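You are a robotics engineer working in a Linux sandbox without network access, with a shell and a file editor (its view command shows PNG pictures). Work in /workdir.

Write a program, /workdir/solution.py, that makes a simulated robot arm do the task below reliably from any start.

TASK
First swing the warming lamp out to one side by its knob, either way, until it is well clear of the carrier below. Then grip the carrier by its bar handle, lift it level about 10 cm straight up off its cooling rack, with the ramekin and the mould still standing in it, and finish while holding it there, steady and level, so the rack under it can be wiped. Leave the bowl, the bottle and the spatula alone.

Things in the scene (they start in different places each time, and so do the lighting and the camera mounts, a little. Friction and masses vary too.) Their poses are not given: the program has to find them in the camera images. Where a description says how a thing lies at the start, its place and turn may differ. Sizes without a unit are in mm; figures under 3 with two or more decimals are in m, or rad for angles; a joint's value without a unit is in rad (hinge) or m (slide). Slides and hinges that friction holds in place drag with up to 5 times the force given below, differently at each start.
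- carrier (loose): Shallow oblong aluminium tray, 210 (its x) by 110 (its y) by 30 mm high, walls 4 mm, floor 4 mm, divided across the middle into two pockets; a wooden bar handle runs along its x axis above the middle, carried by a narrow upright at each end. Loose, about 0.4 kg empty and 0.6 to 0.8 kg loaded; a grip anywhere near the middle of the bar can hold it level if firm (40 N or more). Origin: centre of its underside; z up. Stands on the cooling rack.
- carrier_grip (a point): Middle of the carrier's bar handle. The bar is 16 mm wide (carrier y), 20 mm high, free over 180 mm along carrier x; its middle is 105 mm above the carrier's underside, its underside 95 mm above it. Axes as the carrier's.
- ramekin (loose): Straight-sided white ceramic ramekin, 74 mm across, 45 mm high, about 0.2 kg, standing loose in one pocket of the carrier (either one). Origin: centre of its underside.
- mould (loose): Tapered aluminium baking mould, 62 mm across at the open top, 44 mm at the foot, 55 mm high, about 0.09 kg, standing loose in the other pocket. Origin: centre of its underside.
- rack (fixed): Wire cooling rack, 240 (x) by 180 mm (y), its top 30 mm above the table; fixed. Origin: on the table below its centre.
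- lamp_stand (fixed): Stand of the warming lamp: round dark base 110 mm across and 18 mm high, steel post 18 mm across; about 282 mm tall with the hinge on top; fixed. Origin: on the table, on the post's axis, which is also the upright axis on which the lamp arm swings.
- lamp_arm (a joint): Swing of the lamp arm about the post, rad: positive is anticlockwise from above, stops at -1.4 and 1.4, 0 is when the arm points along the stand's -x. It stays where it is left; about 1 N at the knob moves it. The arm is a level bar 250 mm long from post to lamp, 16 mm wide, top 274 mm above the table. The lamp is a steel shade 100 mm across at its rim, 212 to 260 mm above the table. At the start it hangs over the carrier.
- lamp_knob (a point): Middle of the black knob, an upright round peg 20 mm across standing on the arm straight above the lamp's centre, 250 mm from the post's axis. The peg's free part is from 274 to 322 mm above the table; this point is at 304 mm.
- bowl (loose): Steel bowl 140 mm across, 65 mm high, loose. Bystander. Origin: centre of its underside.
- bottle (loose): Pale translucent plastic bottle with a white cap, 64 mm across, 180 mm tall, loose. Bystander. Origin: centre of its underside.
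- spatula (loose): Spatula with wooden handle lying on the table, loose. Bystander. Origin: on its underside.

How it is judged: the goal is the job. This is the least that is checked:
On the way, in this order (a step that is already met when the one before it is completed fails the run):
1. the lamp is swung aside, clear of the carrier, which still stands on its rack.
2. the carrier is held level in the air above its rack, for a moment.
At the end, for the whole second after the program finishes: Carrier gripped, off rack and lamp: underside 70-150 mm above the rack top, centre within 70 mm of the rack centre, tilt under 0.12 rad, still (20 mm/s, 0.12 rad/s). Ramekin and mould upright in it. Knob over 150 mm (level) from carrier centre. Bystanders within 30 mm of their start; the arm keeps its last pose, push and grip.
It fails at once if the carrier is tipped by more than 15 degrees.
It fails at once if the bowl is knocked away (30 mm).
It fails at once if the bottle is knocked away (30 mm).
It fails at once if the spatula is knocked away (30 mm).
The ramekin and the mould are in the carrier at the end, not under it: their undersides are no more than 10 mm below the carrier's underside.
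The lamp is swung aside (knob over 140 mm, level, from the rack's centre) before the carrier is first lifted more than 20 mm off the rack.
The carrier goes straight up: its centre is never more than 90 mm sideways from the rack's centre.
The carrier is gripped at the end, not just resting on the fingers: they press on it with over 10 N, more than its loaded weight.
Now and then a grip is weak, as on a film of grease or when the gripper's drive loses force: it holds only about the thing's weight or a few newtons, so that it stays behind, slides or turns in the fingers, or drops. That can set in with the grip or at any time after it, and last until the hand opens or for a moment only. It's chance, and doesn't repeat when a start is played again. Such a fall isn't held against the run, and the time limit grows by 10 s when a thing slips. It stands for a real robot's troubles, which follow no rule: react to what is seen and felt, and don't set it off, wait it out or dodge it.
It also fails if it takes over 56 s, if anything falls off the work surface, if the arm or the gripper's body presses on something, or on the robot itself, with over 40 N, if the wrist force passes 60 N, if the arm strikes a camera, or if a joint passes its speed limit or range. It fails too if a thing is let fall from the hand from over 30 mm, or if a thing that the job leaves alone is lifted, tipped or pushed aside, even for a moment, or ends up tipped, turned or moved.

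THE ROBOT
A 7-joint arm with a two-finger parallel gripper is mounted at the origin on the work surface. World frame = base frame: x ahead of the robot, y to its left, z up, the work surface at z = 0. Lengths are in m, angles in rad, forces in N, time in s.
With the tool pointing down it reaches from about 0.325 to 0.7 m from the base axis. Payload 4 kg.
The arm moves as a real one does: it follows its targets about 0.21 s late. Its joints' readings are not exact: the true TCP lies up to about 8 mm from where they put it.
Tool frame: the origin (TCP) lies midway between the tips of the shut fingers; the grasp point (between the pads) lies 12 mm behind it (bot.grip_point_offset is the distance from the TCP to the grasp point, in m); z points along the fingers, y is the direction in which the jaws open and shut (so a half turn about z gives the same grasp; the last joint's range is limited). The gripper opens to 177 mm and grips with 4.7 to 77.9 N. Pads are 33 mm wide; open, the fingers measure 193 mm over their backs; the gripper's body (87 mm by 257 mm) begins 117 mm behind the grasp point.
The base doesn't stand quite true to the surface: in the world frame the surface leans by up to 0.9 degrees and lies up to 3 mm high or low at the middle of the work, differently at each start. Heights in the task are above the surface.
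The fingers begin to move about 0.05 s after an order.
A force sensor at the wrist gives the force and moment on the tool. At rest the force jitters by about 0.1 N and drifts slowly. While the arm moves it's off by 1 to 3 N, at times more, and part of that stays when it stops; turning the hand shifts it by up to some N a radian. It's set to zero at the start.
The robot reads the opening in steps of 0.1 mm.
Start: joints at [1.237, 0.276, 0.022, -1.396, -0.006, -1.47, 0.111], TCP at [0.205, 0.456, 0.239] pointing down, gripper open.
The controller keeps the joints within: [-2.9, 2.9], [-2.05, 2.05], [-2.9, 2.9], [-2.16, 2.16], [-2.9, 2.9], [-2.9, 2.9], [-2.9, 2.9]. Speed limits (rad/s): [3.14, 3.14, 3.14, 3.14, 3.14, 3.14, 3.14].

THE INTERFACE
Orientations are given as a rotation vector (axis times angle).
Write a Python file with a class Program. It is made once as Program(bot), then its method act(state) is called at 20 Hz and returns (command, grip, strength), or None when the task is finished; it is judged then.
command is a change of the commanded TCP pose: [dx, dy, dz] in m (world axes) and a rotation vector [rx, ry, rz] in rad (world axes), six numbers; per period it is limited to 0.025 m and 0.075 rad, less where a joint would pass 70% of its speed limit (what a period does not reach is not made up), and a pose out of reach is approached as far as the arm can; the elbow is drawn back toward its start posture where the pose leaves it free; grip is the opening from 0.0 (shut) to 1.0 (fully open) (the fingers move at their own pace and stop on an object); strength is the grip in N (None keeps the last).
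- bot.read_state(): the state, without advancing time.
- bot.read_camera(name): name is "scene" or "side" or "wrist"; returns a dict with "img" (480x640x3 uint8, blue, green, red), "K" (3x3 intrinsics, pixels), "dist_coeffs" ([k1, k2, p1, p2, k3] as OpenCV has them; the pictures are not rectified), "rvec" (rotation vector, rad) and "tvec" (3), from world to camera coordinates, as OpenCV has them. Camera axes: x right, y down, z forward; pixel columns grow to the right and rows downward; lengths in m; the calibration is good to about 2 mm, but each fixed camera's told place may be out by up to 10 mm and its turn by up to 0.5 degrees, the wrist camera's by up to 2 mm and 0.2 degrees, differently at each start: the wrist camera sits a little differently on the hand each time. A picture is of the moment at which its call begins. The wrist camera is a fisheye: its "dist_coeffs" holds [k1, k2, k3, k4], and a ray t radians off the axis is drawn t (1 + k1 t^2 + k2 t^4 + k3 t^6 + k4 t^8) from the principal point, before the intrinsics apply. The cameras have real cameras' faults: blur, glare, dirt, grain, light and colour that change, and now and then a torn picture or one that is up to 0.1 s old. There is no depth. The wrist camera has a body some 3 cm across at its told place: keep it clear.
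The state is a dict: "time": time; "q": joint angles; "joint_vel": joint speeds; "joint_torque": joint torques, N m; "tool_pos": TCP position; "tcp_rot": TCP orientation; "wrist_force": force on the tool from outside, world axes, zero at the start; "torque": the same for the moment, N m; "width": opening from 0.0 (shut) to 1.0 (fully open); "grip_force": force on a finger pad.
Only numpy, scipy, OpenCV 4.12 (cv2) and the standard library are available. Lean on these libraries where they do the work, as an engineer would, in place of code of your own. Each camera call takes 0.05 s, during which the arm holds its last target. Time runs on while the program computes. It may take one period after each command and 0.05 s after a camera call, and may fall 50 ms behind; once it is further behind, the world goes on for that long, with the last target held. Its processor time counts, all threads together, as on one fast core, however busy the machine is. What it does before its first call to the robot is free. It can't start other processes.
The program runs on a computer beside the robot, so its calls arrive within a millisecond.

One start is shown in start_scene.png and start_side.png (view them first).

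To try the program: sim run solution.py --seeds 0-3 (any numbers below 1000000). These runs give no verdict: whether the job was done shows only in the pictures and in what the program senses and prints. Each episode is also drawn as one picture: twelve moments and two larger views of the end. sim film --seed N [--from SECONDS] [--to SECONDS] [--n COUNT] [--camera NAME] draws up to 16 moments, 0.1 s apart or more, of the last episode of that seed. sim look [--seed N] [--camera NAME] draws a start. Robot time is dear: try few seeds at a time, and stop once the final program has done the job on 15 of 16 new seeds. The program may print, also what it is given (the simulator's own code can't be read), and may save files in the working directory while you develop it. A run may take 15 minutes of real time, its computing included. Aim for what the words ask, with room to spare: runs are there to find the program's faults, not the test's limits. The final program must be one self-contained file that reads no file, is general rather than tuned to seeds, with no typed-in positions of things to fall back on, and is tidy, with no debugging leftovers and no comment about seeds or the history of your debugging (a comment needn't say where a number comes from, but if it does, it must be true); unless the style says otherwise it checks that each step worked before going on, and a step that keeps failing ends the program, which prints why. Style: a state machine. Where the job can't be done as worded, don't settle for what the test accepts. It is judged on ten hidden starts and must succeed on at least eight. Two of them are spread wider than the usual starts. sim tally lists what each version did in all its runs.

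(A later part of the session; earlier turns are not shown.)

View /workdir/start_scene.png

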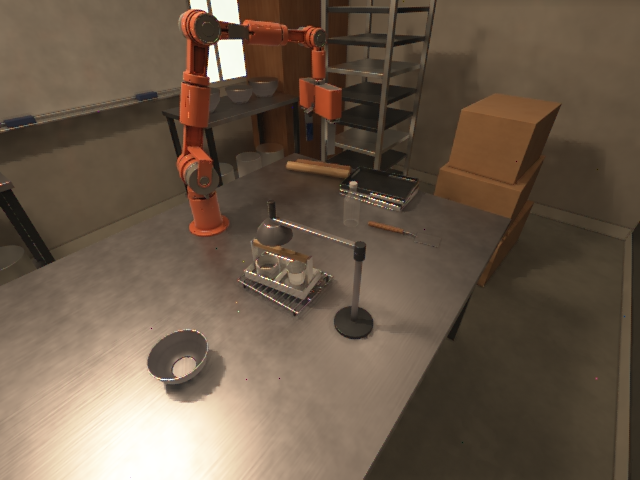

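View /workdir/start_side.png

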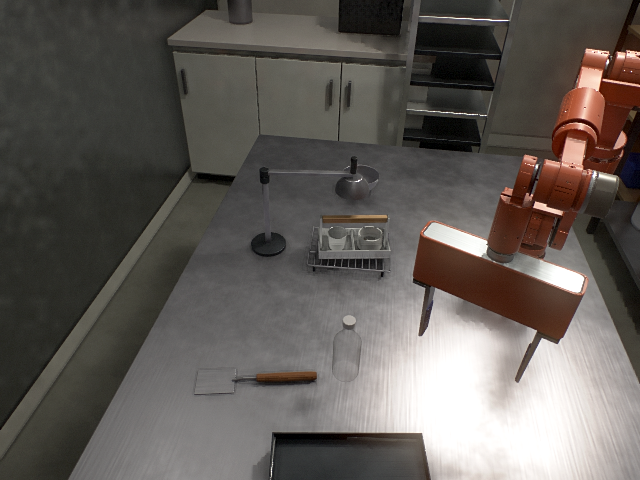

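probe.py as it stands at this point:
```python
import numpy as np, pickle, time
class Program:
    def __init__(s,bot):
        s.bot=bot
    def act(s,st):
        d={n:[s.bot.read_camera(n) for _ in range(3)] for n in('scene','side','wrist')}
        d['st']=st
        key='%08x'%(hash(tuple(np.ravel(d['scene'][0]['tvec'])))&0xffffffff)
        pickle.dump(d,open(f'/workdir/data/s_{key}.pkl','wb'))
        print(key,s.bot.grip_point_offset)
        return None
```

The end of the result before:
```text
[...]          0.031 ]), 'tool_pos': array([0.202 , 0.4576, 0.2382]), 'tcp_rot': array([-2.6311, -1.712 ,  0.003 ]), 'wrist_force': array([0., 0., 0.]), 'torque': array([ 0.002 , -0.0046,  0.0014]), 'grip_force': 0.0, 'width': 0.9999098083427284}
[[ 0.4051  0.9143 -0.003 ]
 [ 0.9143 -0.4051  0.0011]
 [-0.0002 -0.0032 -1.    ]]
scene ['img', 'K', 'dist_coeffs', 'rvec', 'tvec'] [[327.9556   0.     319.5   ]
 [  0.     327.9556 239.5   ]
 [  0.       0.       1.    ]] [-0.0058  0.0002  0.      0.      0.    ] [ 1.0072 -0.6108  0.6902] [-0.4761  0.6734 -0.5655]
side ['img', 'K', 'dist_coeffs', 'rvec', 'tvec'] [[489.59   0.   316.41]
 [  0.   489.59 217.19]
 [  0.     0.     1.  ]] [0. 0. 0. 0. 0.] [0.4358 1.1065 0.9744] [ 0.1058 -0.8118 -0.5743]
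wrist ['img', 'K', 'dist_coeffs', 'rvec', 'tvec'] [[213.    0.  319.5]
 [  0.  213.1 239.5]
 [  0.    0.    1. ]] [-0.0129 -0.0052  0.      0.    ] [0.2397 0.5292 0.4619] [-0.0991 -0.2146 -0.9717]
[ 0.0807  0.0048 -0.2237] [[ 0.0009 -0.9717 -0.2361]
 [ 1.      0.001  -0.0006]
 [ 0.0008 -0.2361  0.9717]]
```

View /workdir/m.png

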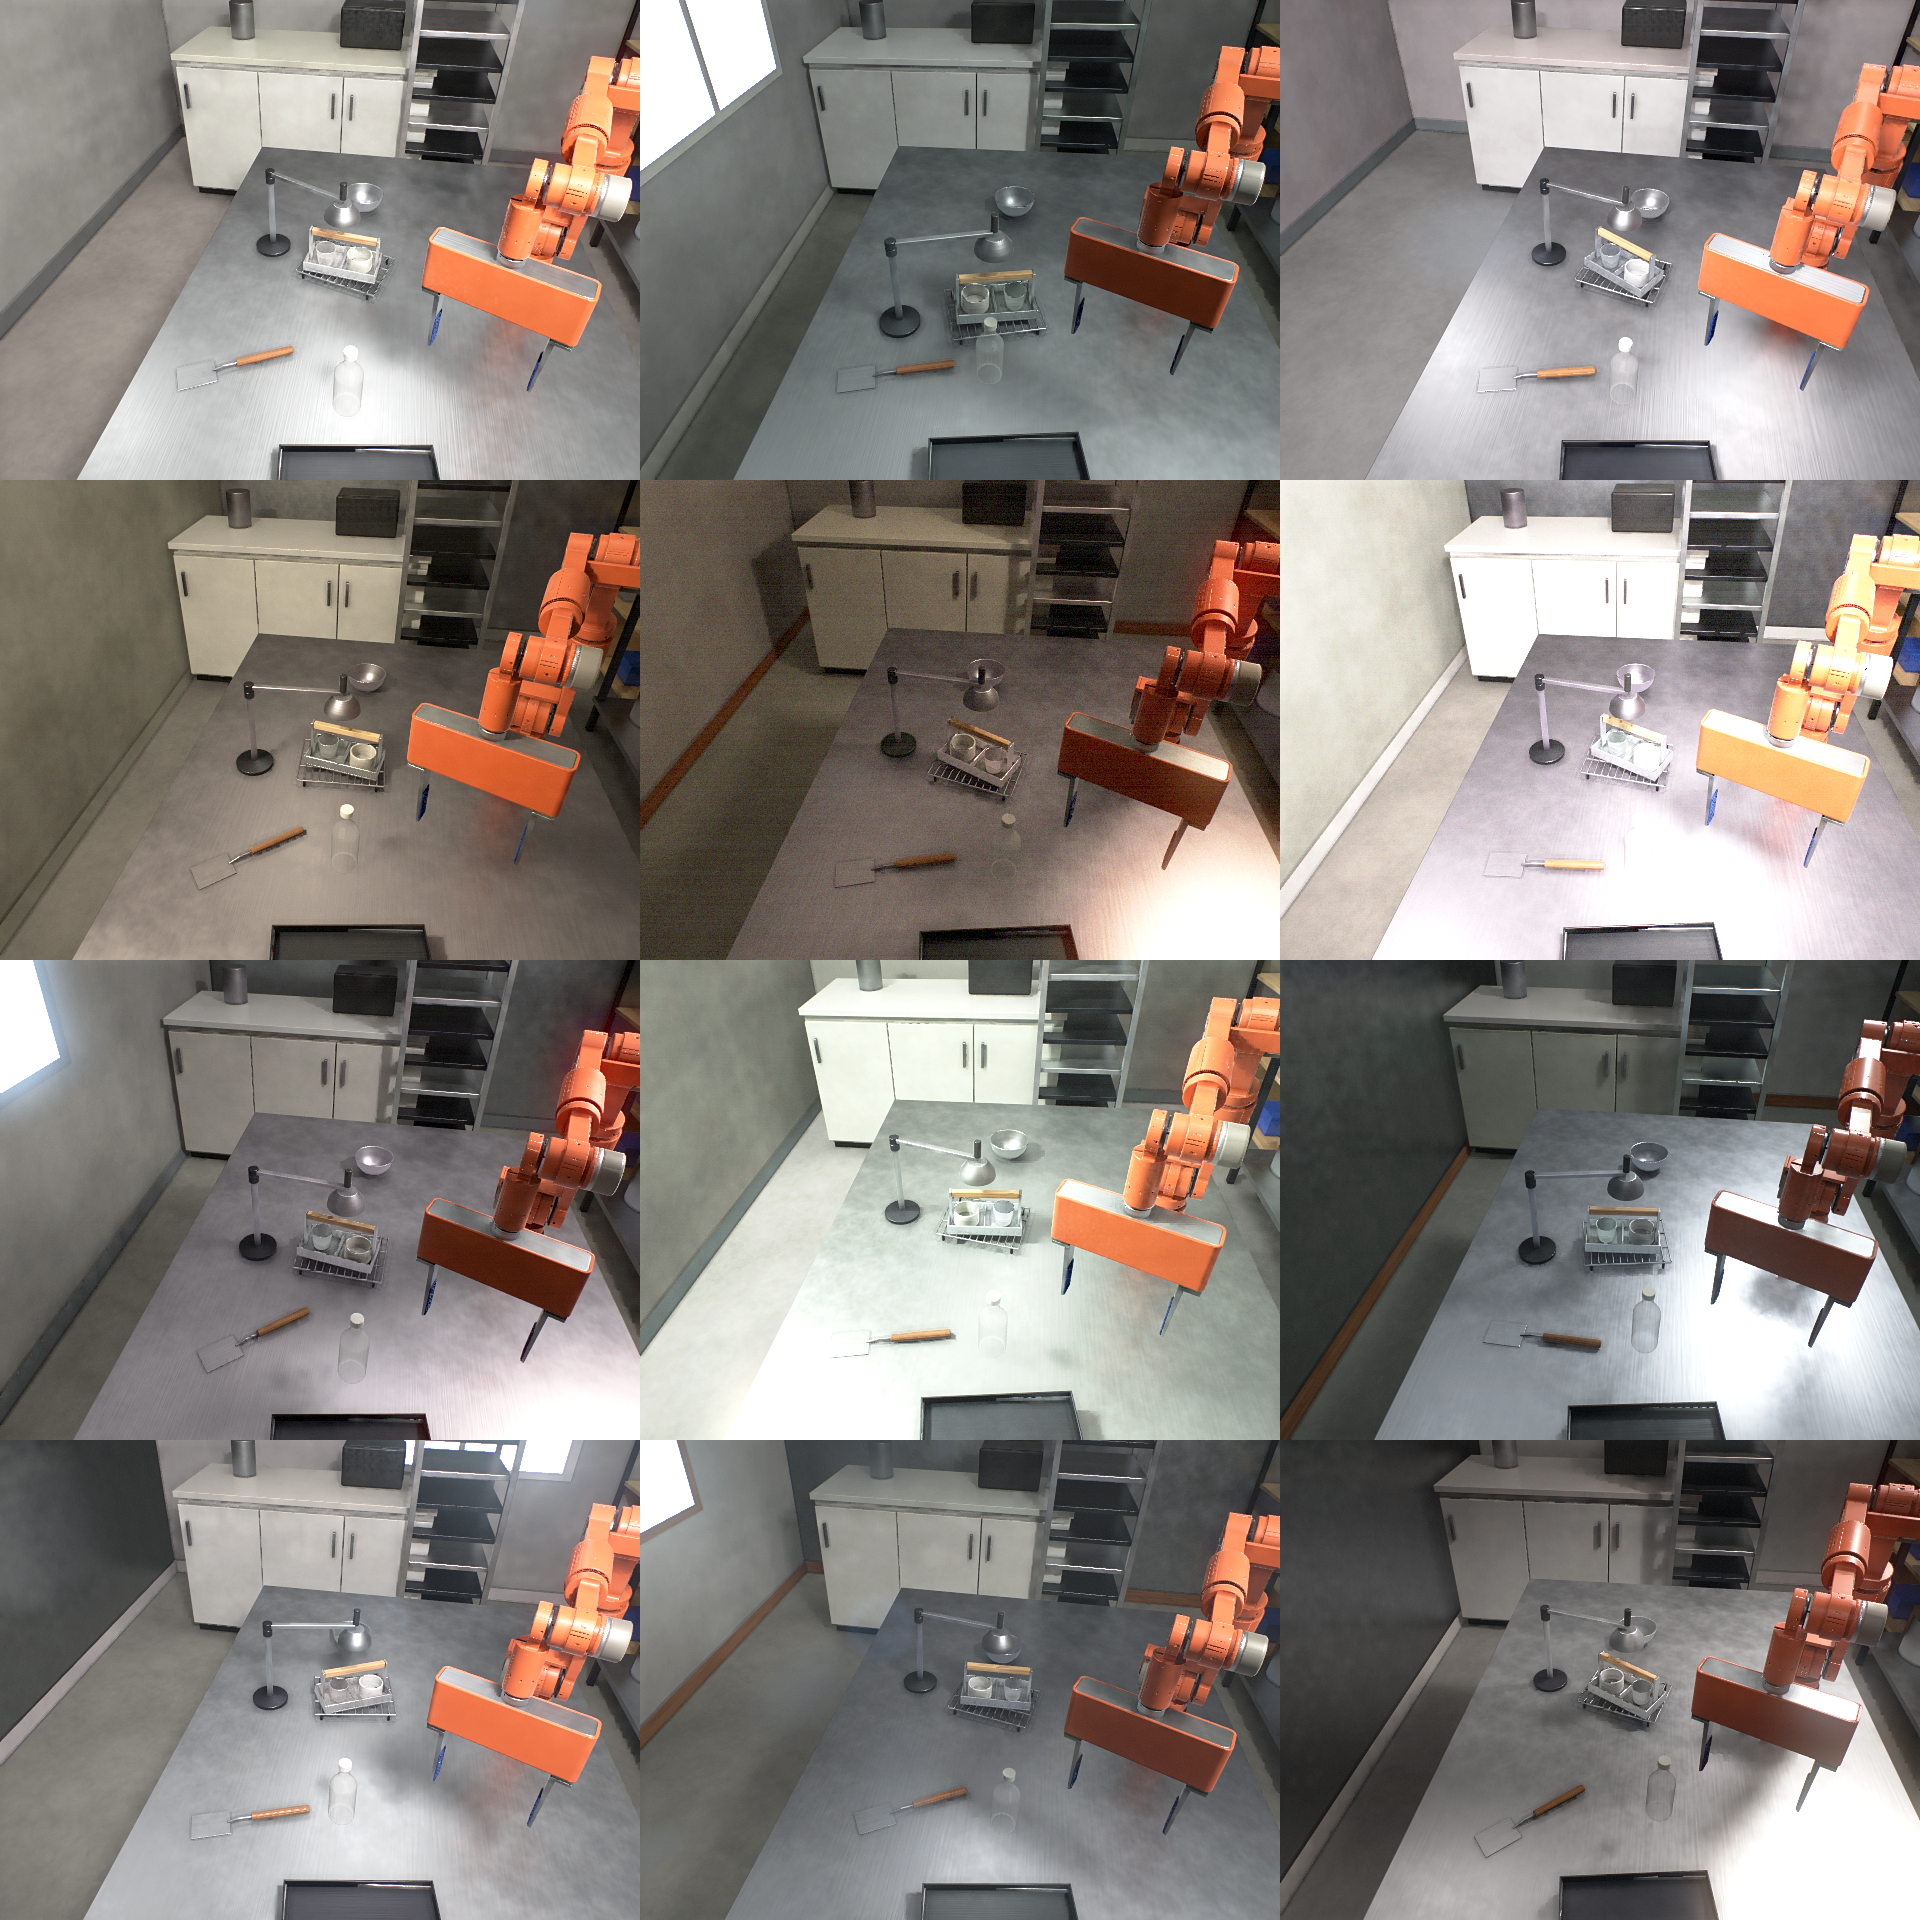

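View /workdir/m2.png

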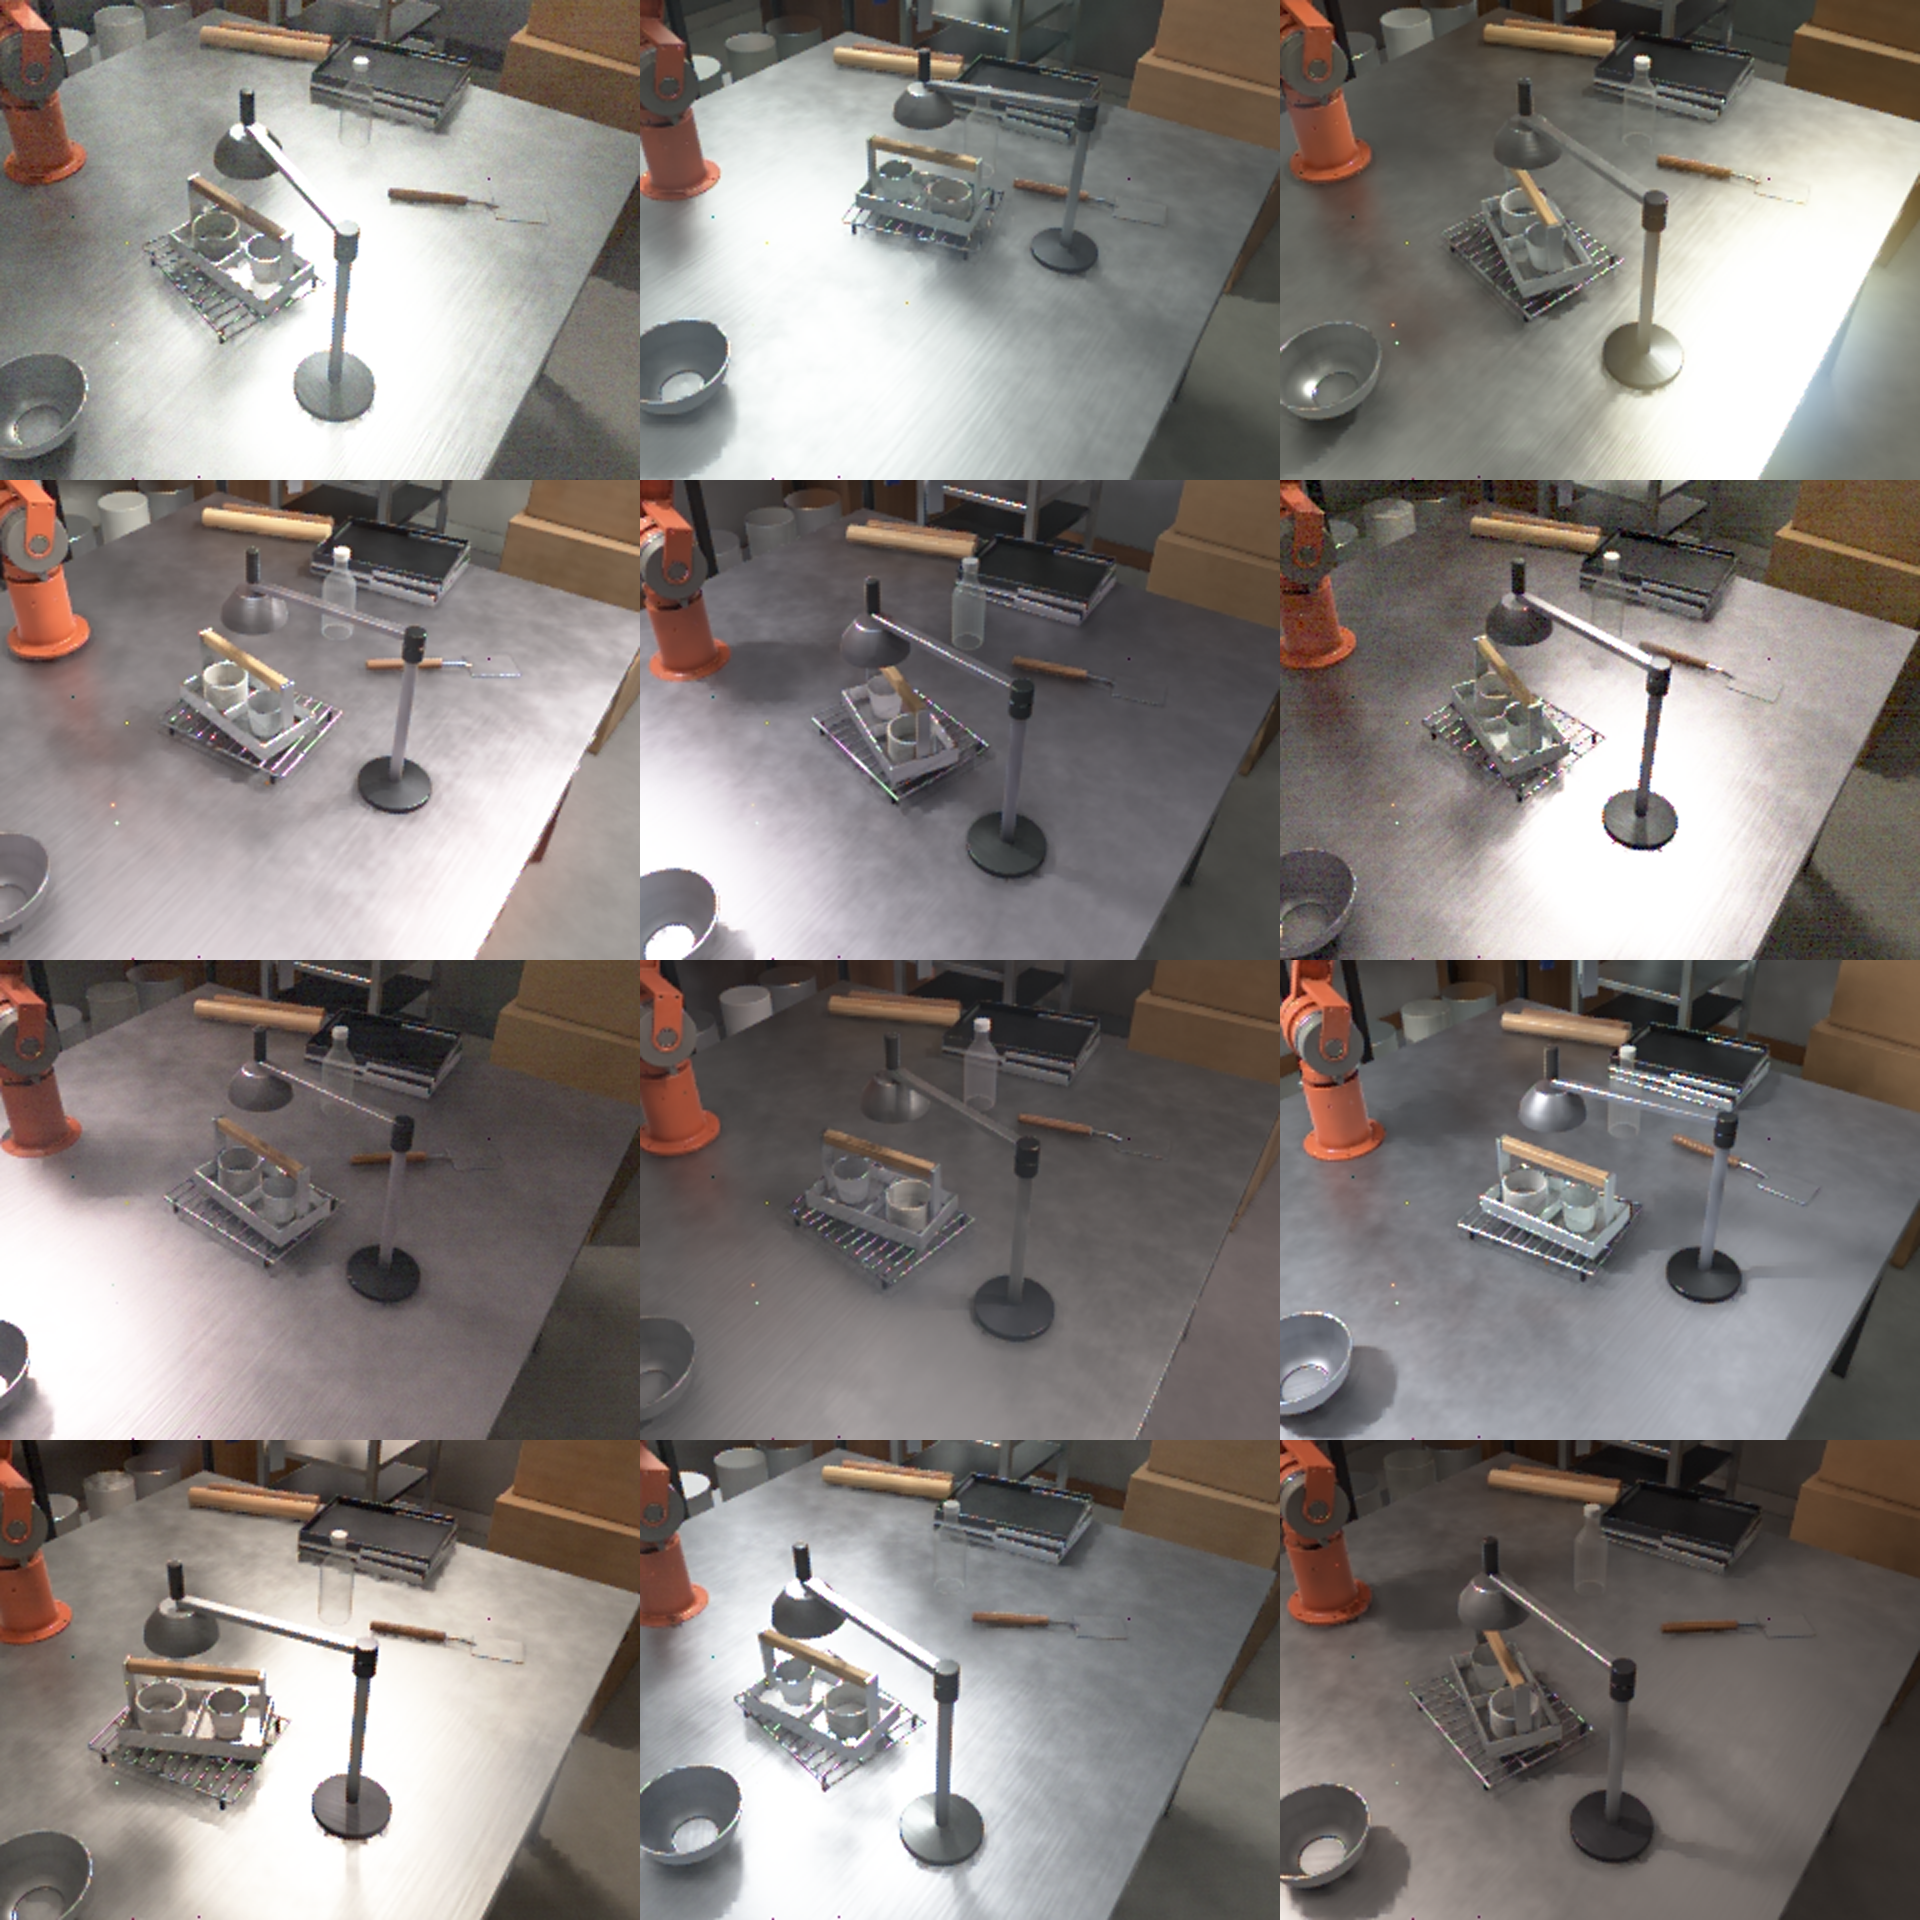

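```bash
cd /workdir; cat > vis.py <<'E'
import cv2
import numpy as np
from scipy import ndimage
from scipy.spatial.transform import Rotation

# Geometry in m, heights above the table. Upright cylinders are (radius, bottom, top).
KNOB = (0.010, 0.274, 0.322)
HINGE = (0.015, 0.250, 0.282)
BASE = (0.055, 0.0, 0.018)
LAMP_ARM = 0.250
BAR_Z = 0.135
BAR_TOP = 0.145
BAR_LENGTH = 0.190
BAR_WIDTH = 0.016


def unit(angle):
    return np.stack([np.cos(angle), np.sin(angle)], axis=-1)

def bearing(v):
    return np.arctan2(v[..., 1], v[..., 0])

def square_grid(centre, half, step):
    ticks = np.arange(-half, half + step / 2, step)
    return np.stack(np.meshgrid(ticks, ticks), axis=-1) + centre


class View:
    def __init__(self, shots, fisheye):
        shot = shots[-1]
        self.img = np.median([s["img"] for s in shots], axis=0).astype(np.float32)
        self.lens = cv2.fisheye if fisheye else cv2
        self.K, self.dist, self.rvec, self.tvec = (
            np.array(shot[k], float) for k in ("K", "dist_coeffs", "rvec", "tvec"))
        self.R = cv2.Rodrigues(self.rvec)[0]
        self.eye = -self.R.T @ self.tvec
        self.log_grey = np.log(cv2.GaussianBlur(self.img.mean(axis=2), (0, 0), 0.6) + 10)

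    def project(self, points):
        px = self.lens.projectPoints(points.reshape(-1, 1, 3), self.rvec, self.tvec, self.K, self.dist)[0]
        return px.reshape(*points.shape[:-1], 2).astype(np.float32)

    def plan(self, grid, z):
        step = grid[0, 1, 0] - grid[0, 0, 0]
        to_ray = np.column_stack([self.R[:, :2] * step, self.R @ [*grid[0, 0], z] + self.tvec])
        maps = self.lens.initUndistortRectifyMap(self.K, self.dist, np.linalg.inv(to_ray), np.eye(3), grid.shape[1::-1], cv2.CV_32FC1)
        return cv2.remap(self.img, *maps, cv2.INTER_LINEAR, borderMode=cv2.BORDER_REPLICATE)

    def woodiness(self, grid, z):
        blue, green, red = cv2.split(self.plan(grid, z) + 15)
        warm = np.log(red / blue)
        yellow = np.log(green / blue)
        warm -= np.median(warm); yellow -= np.median(yellow)
        return np.clip(np.minimum(warm, 2.5 * yellow), 0, None)

    def darkness(self, places, cylinder, margin):
        radius, bottom, top = cylinder
        rim = np.linspace(-1.1, 1.1, 5)
        side = np.linspace(0.15, 0.85, 4 if top - bottom > radius else 1)
        around = np.r_[rim, rim + np.pi, 0 * side + np.pi / 2, 0 * side - np.pi / 2]
        up = np.r_[0 * rim + 1, 0 * rim, side, side]
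        spokes = unit(bearing(places - self.eye[:2])[:, None] + around)
        levels = []
        for grow in (margin, -margin):
            xy = places[:, None] + (radius + grow) * spokes
            z = np.broadcast_to(bottom - grow/2 + up * (top - bottom + grow), xy.shape[:2])
            levels.append(cv2.remap(self.log_grey, self.project(np.dstack([xy, z])), None, cv2.INTER_LINEAR, borderMode=cv2.BORDER_REPLICATE))
        return np.tanh((levels[0] - levels[1]) / 0.35).mean(axis=1)


def find_bar_roughly(views):
    step = 0.005
    grid = square_grid([0.5, 0.0], 0.45, step)
    woods = [np.minimum(v.woodiness(grid, BAR_Z), 0.25) for v in views]
    patch = square_grid([0, 0], 0.14, step)
    best = (0.0, None, None)
    for yaw in np.linspace(-np.pi / 2, np.pi / 2, 36, endpoint=False):
        along, across = patch @ unit(yaw), patch @ unit(yaw + np.pi / 2)
        strips = [(abs(along) < BAR_LENGTH / 2) & (abs(across - o) < BAR_WIDTH / 2) for o in (0, -0.04, 0.04)]
        score = 1.0
        for wood in woods:
            middle, left, right = (cv2.filter2D(wood, -1, s / s.sum()) for s in strips)
            ridge = np.clip(middle - np.maximum(left, right), 0, None)
            score = score * cv2.GaussianBlur(cv2.dilate(ridge, np.ones((5, 5))), (0, 0), 2)
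        score = np.sqrt(score)
        if score.max() > best[0]:
            best = (score.max(), grid.reshape(-1, 2)[score.argmax()], yaw)
    return best


def find_upright(views, cylinders, grid, allowed, slack):
    """best place"""
    places = grid[allowed]
    step = grid[0, 1, 0] - grid[0, 0, 0]
    total = 0
    for v in views:
        for c in cylinders:
            m = np.zeros(allowed.shape, np.float32)
            m[allowed] = v.darkness(places, c, 0.004 if c[0]<0.03 else 0.006)
            total = total + ndimage.gaussian_filter(ndimage.maximum_filter(m, 2*round(slack/step)+1), slack/step/2)
    total = total[allowed] / (len(views) * len(cylinders))
    return total.max(), places[total.argmax()]
E
cat > t1.py <<'E'
import pickle,time
from vis import *
np.set_printoptions(precision=3,suppress=True)
T=[]
for s in range(12):
    d=pickle.load(open(f'data/start_{s}.pkl','rb'));t=time.process_time()
    V=[View(d[n],False) for n in('scene','side')]
    sc,bar,yaw=find_bar_roughly(V);t1=time.process_time()-t
    g=square_grid(bar,.12,.003)
    sk,k=find_upright(V,[KNOB],g,np.linalg.norm(g-bar,axis=2)<.12,.012)
    g=square_grid(k,.3,.004)
    sp,p=find_upright(V,[HINGE,BASE],g,abs(np.linalg.norm(g-k,axis=2)-.25)<.04,.012)
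    print(s,'bar %.2f'%sc,bar,'%.2f'%yaw,'knob %.2f'%sk,k-bar,'post %.2f'%sp,p,'%.3f %.2f'%(np.linalg.norm(p-k),bearing(p-k)),'t %.2f %.2f'%(t1,time.process_time()-t))
    for v in V:
        im=cv2.resize(v.img.astype(np.uint8),None,fx=2,fy=2)
        P=v.project(np.array([[*k,.3],[*p,.266],[*p,.018],[*(bar+.095*unit(yaw)),.135],[*(bar-.095*unit(yaw)),.135]]))*2+.5
        for q in P: cv2.circle(im,tuple(q.round().astype(int)),3,(0,255,0),-1)
        c=P.mean(0);T.append(cv2.getRectSubPix(im,(320,320),tuple(map(float,c))))
cv2.imwrite('m.png',np.vstack([np.hstack(T[i:i+6]) for i in range(0,24,6)]))
E
python3 t1.py
```

View /workdir/m.png

```text
0 bar 0.20 [ 0.495 -0.01 ] -0.17 knob 0.81 [0.012 0.021] post 0.74 [ 0.731 -0.097] 0.249 -0.45 t 0.50 1.11
1 bar 0.22 [0.46 0.17] 0.17 knob 0.59 [ 0.018 -0.024] post 0.68 [0.706 0.23 ] 0.243 0.35 t 0.49 1.10
2 bar 0.21 [0.515 0.015] -0.52 knob 0.65 [ 0.    -0.003] post 0.72 [ 0.755 -0.052] 0.248 -0.26 t 0.72 1.45
3 bar 0.22 [0.475 0.025] -0.17 knob 0.70 [0.015 0.006] post 0.88 [0.742 0.043] 0.252 0.05 t 0.53 1.10
4 bar 0.18 [0.495 0.045] -0.52 knob 0.79 [-0.006 -0.033] post 0.82 [ 0.737 -0.016] 0.250 -0.11 t 0.51 0.98
5 bar 0.15 [0.465 0.02 ] -0.52 knob 0.79 [0.024 0.006] post 0.76 [ 0.729 -0.002] 0.242 -0.12 t 0.59 1.32
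6 bar 0.23 [0.485 0.065] -0.17 knob 0.79 [-0.006  0.024] post 0.89 [0.727 0.057] 0.250 -0.13 t 0.52 1.09
7 bar 0.23 [0.48  0.015] 0.09 knob 0.68 [0.027 0.012] post 0.80 [ 0.743 -0.041] 0.246 -0.28 t 0.69 1.28
8 bar 0.22 [0.505 0.025] 0.09 knob 0.75 [-0.003  0.015] post 0.83 [0.75 0.08] 0.251 0.16 t 0.70 1.37
9 bar 0.22 [ 0.485 -0.04 ] 0.44 knob 0.70 [ 0.009 -0.024] post 0.62 [ 0.738 -0.024] 0.247 0.16 t 0.72 1.32
10 bar 0.23 [ 0.47  -0.065] 0.00 knob 0.69 [ 0.009 -0.009] post 0.65 [ 0.723 -0.122] 0.249 -0.19 t 0.50 0.98
11 bar 0.19 [ 0.485 -0.045] -0.52 knob 0.88 [ 0.    -0.003] post 0.85 [ 0.725 -0.108] 0.247 -0.24 t 0.49 0.99
```

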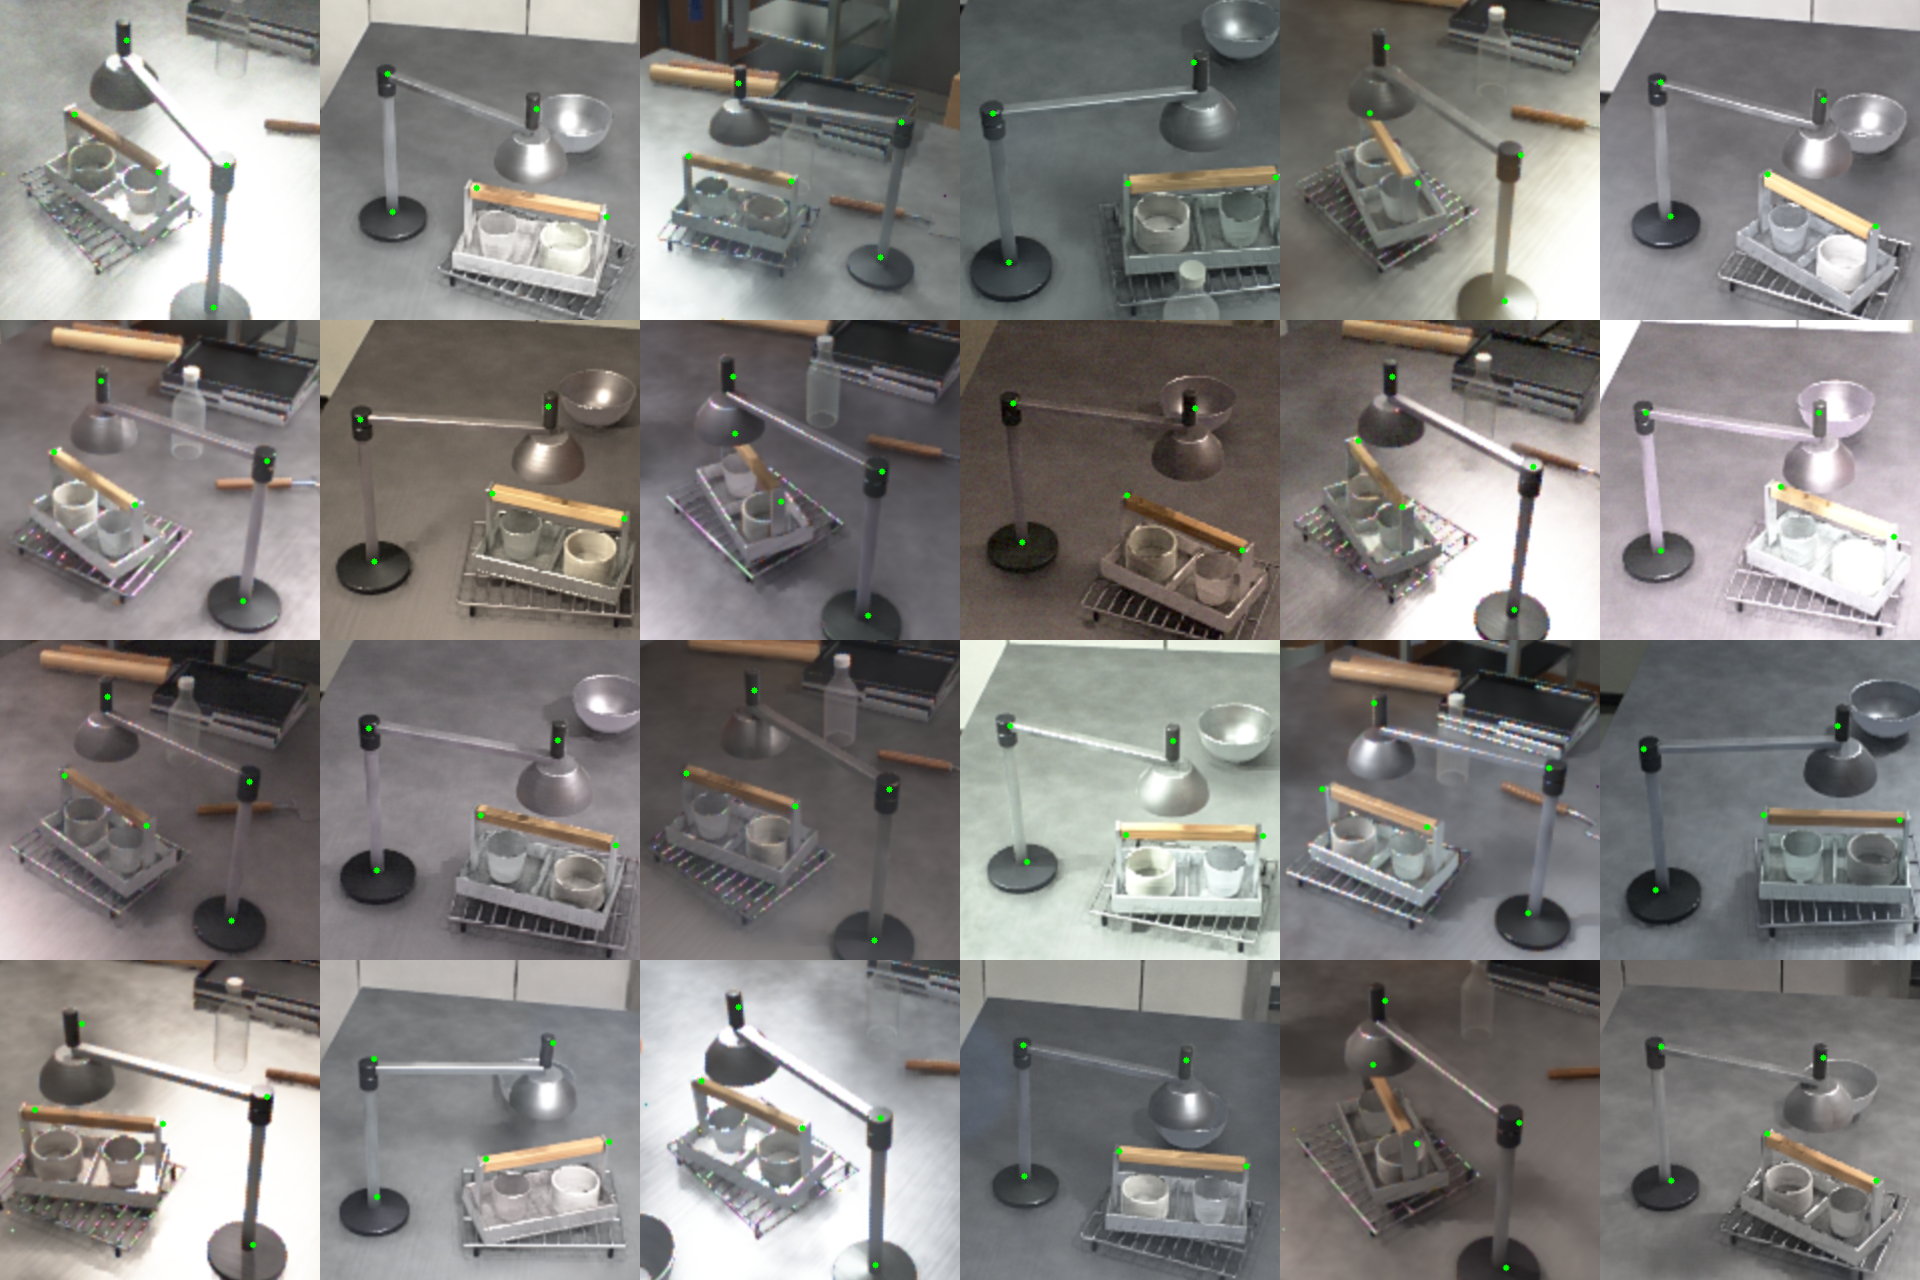

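```bash
cd /workdir; sed -i 's/^HINGE = .*/HINGE = (0.016, 0.238, 0.282)/' vis.py; cat vis.py - > probe.py <<'E'

import pickle
def down(yaw): return Rotation.from_euler('xz',[np.pi,yaw])
class Program:
    def __init__(s,bot):
        s.bot=bot;s.st=bot.read_state();s.p=np.array(s.st['tool_pos']);s.r=Rotation.from_rotvec(s.st['tcp_rot']);s.g=s.run();s.w=1.
    def act(s,st):
        s.st=st;return next(s.g,None)
    def move(s,p,yaw,T):
        p0,r0=s.p,s.r;dr=(down(yaw)*r0.inv()).as_rotvec()
        for u in np.r_[np.linspace(0,1,int(T*20)),np.ones(12)]:
            u=u*u*(3-2*u);pn=p0+u*(np.array(p)-p0);rn=Rotation.from_rotvec(dr*u)*r0
            c=np.r_[pn-s.p,(rn*s.r.inv()).as_rotvec()];s.p,s.r=pn,rn
            yield c,s.w,20
        print(s.st['time'],np.round(s.st['tool_pos']-s.p,4),np.round((Rotation.from_rotvec(s.st['tcp_rot'])*s.r.inv()).as_rotvec(),3),s.st['q'].round(2),s.st['wrist_force'].round(1))
    def run(s):
        V=[View([s.bot.read_camera(n) for _ in range(3)],False) for n in('scene','side')]
        sc,bar,yaw=find_bar_roughly(V)
        g=square_grid(bar,.12,.003)
        sk,k=find_upright(V,[KNOB],g,np.linalg.norm(g-bar,axis=2)<.12,.012)
        g=square_grid(k,.3,.004)
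        sp,p=find_upright(V,[HINGE,BASE],g,abs(np.linalg.norm(g-k,axis=2)-.25)<.04,.012)
        a=bearing(p-k);L=[]
        yield from s.move([*s.p[:2],.37],1.15,1.)
        for i,(back,z) in enumerate([(.09,.37),(.04,.36),(0,.35)]):
            yield from s.move([*(k-back*unit(a)),z],a,.6 if i else 2.2)
            L.append([s.bot.read_camera('wrist') for _ in range(3)])
        sg=1 if np.linalg.norm(p-.25*unit(a+1.05))>np.linalg.norm(p-.25*unit(a-1.05)) else -1
        e=p-.25*unit(a+sg*1.05);print(np.linalg.norm(e))
        yield from s.move([*e,.36],a+sg*1.05,1.5)
        pickle.dump((L,k,p,bar,yaw),open('/workdir/data/w_%d.pkl'%(p[1]*1000),'wb'))
E
sim run probe.py --seeds 0-2; python3 -c "
import glob,pickle
from vis import *
rows=[]
for f in sorted(glob.glob('data/w_*')):
    L=pickle.load(open(f,'rb'))[0]
    rows.append(np.hstack([cv2.resize(View(l,True).img[30:350,160:480],None,fx=2,fy=2,interpolation=cv2.INTER_CUBIC) for l in L]))
cv2.imwrite('m.png',np.vstack(rows))"
```

View /workdir/m.png

```text
seed 0: ran (11.78 s, 0.83 s of it while the program computed)
  peaks (forces smoothed over 0.04 s; joint_speed as a share of its limit): {'wrist_N': 1.93, 'joint_speed': 0.69}
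  printed:
    2.7333 [ 0.0018 -0.0018  0.0002] [-0.002 -0.001 -0.004] [ 1.2   0.29  0.08 -1.02 -0.02 -1.83  0.13] [-0.   0.1 -0.6]
    5.5333 [ 0.003   0.0001 -0.    ] [-0.     0.002 -0.002] [ 0.46  0.19 -0.28 -1.17  0.06 -1.79  0.64] [ 4.  -6.1 -0.2]
    6.8833 [ 0.0033  0.0004 -0.0005] [ 0.     0.001 -0.   ] [ 0.29  0.27 -0.17 -1.09  0.05 -1.78  0.58] [ 3.9 -4.9 -0.2]
    8.2333 [ 0.0029 -0.0002 -0.0002] [-0.     0.001 -0.001] [ 0.17  0.33 -0.07 -1.03  0.02 -1.78  0.56] [ 3.7 -5.9  0.2]
    0.7292255160392221
    10.4833 [-0.0601 -0.0474 -0.0222] [0.003 0.033 0.275] [-0.01  0.81  1.36 -0.3  -1.1  -2.26  1.6 ] [ 2.  -8.8 -0.2]
seed 1: ran (11.6 s, 0.65 s of it while the program computed)
  peaks (forces smoothed over 0.04 s; joint_speed as a share of its limit): {'wrist_N': 2.11, 'joint_speed': 0.6}
  printed:
    2.55 [ 0.0031 -0.0017  0.0003] [-0.001 -0.003 -0.006] [ 1.21  0.29  0.08 -1.02 -0.03 -1.83  0.13] [ 0.3  0.3 -0.2]
    5.35 [ 0.0038 -0.     -0.    ] [-0.003 -0.001 -0.003] [ 0.6   0.13 -0.21 -1.23  0.03 -1.78  0.06] [-2.1 -0.7  0.1]
    6.7 [ 0.0027 -0.0013  0.0001] [-0.003  0.001 -0.005] [ 0.49  0.23 -0.11 -1.14  0.02 -1.78  0.06] [-2.2 -0.7  0.2]
    8.05 [ 0.0027 -0.0018  0.0003] [-0.004  0.    -0.006] [ 0.42  0.31 -0.04 -1.06  0.01 -1.78  0.06] [-1.9 -0.4  0.5]
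    0.6633838589043426
    10.3 [-0.0092  0.0086 -0.0041] [-0.007  0.003 -0.075] [-0.1   0.76  0.93 -0.27 -0.76 -2.21 -1.14] [1.2 0.2 0. ]
seed 2: ran (12.07 s, 1.12 s of it while the program computed)
  peaks (forces smoothed over 0.04 s; joint_speed as a share of its limit): {'wrist_N': 2.06, 'joint_speed': 0.69}
  printed:
    3.025 [ 0.0032 -0.0007  0.0035] [ 0.005 -0.005 -0.004] [ 1.21  0.29  0.08 -1.02 -0.03 -1.83  0.13] [ 0.2 -0.3 -0.8]
    5.825 [0.0043 0.0017 0.0033] [-0.004 -0.005 -0.001] [ 0.43  0.19 -0.28 -1.16  0.05 -1.79  0.43] [-1.5 -0.2 -0.2]
    7.175 [0.0045 0.0011 0.0031] [-0.004 -0.006 -0.001] [ 0.27  0.28 -0.16 -1.07  0.04 -1.79  0.39] [-1.4 -0.7 -0.3]
    8.525 [ 0.004  -0.0004  0.0034] [-0.004 -0.006 -0.003] [ 0.16  0.35 -0.06 -0.99  0.02 -1.79  0.38] [-1.2 -0.9 -0.6]
    0.7162300614556295
    10.775 [-0.0471 -0.053  -0.0167] [-0.009  0.029  0.267] [ 0.05  0.8   1.32 -0.3  -1.08 -2.26  1.47] [-1.8 -0.3 -0.4]
seed 0 drawn, picture: /workdir/pics/film_15_0.png
seed 1 drawn, picture: /workdir/pics/film_15_1.png
seed 2 drawn, picture: /workdir/pics/film_15_2.png
3 run
[ WARN:0@0.800] global loadsave.cpp:1063 imwrite_ Unsupported depth image for selected encoder is fallbacked to CV_8U.
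```

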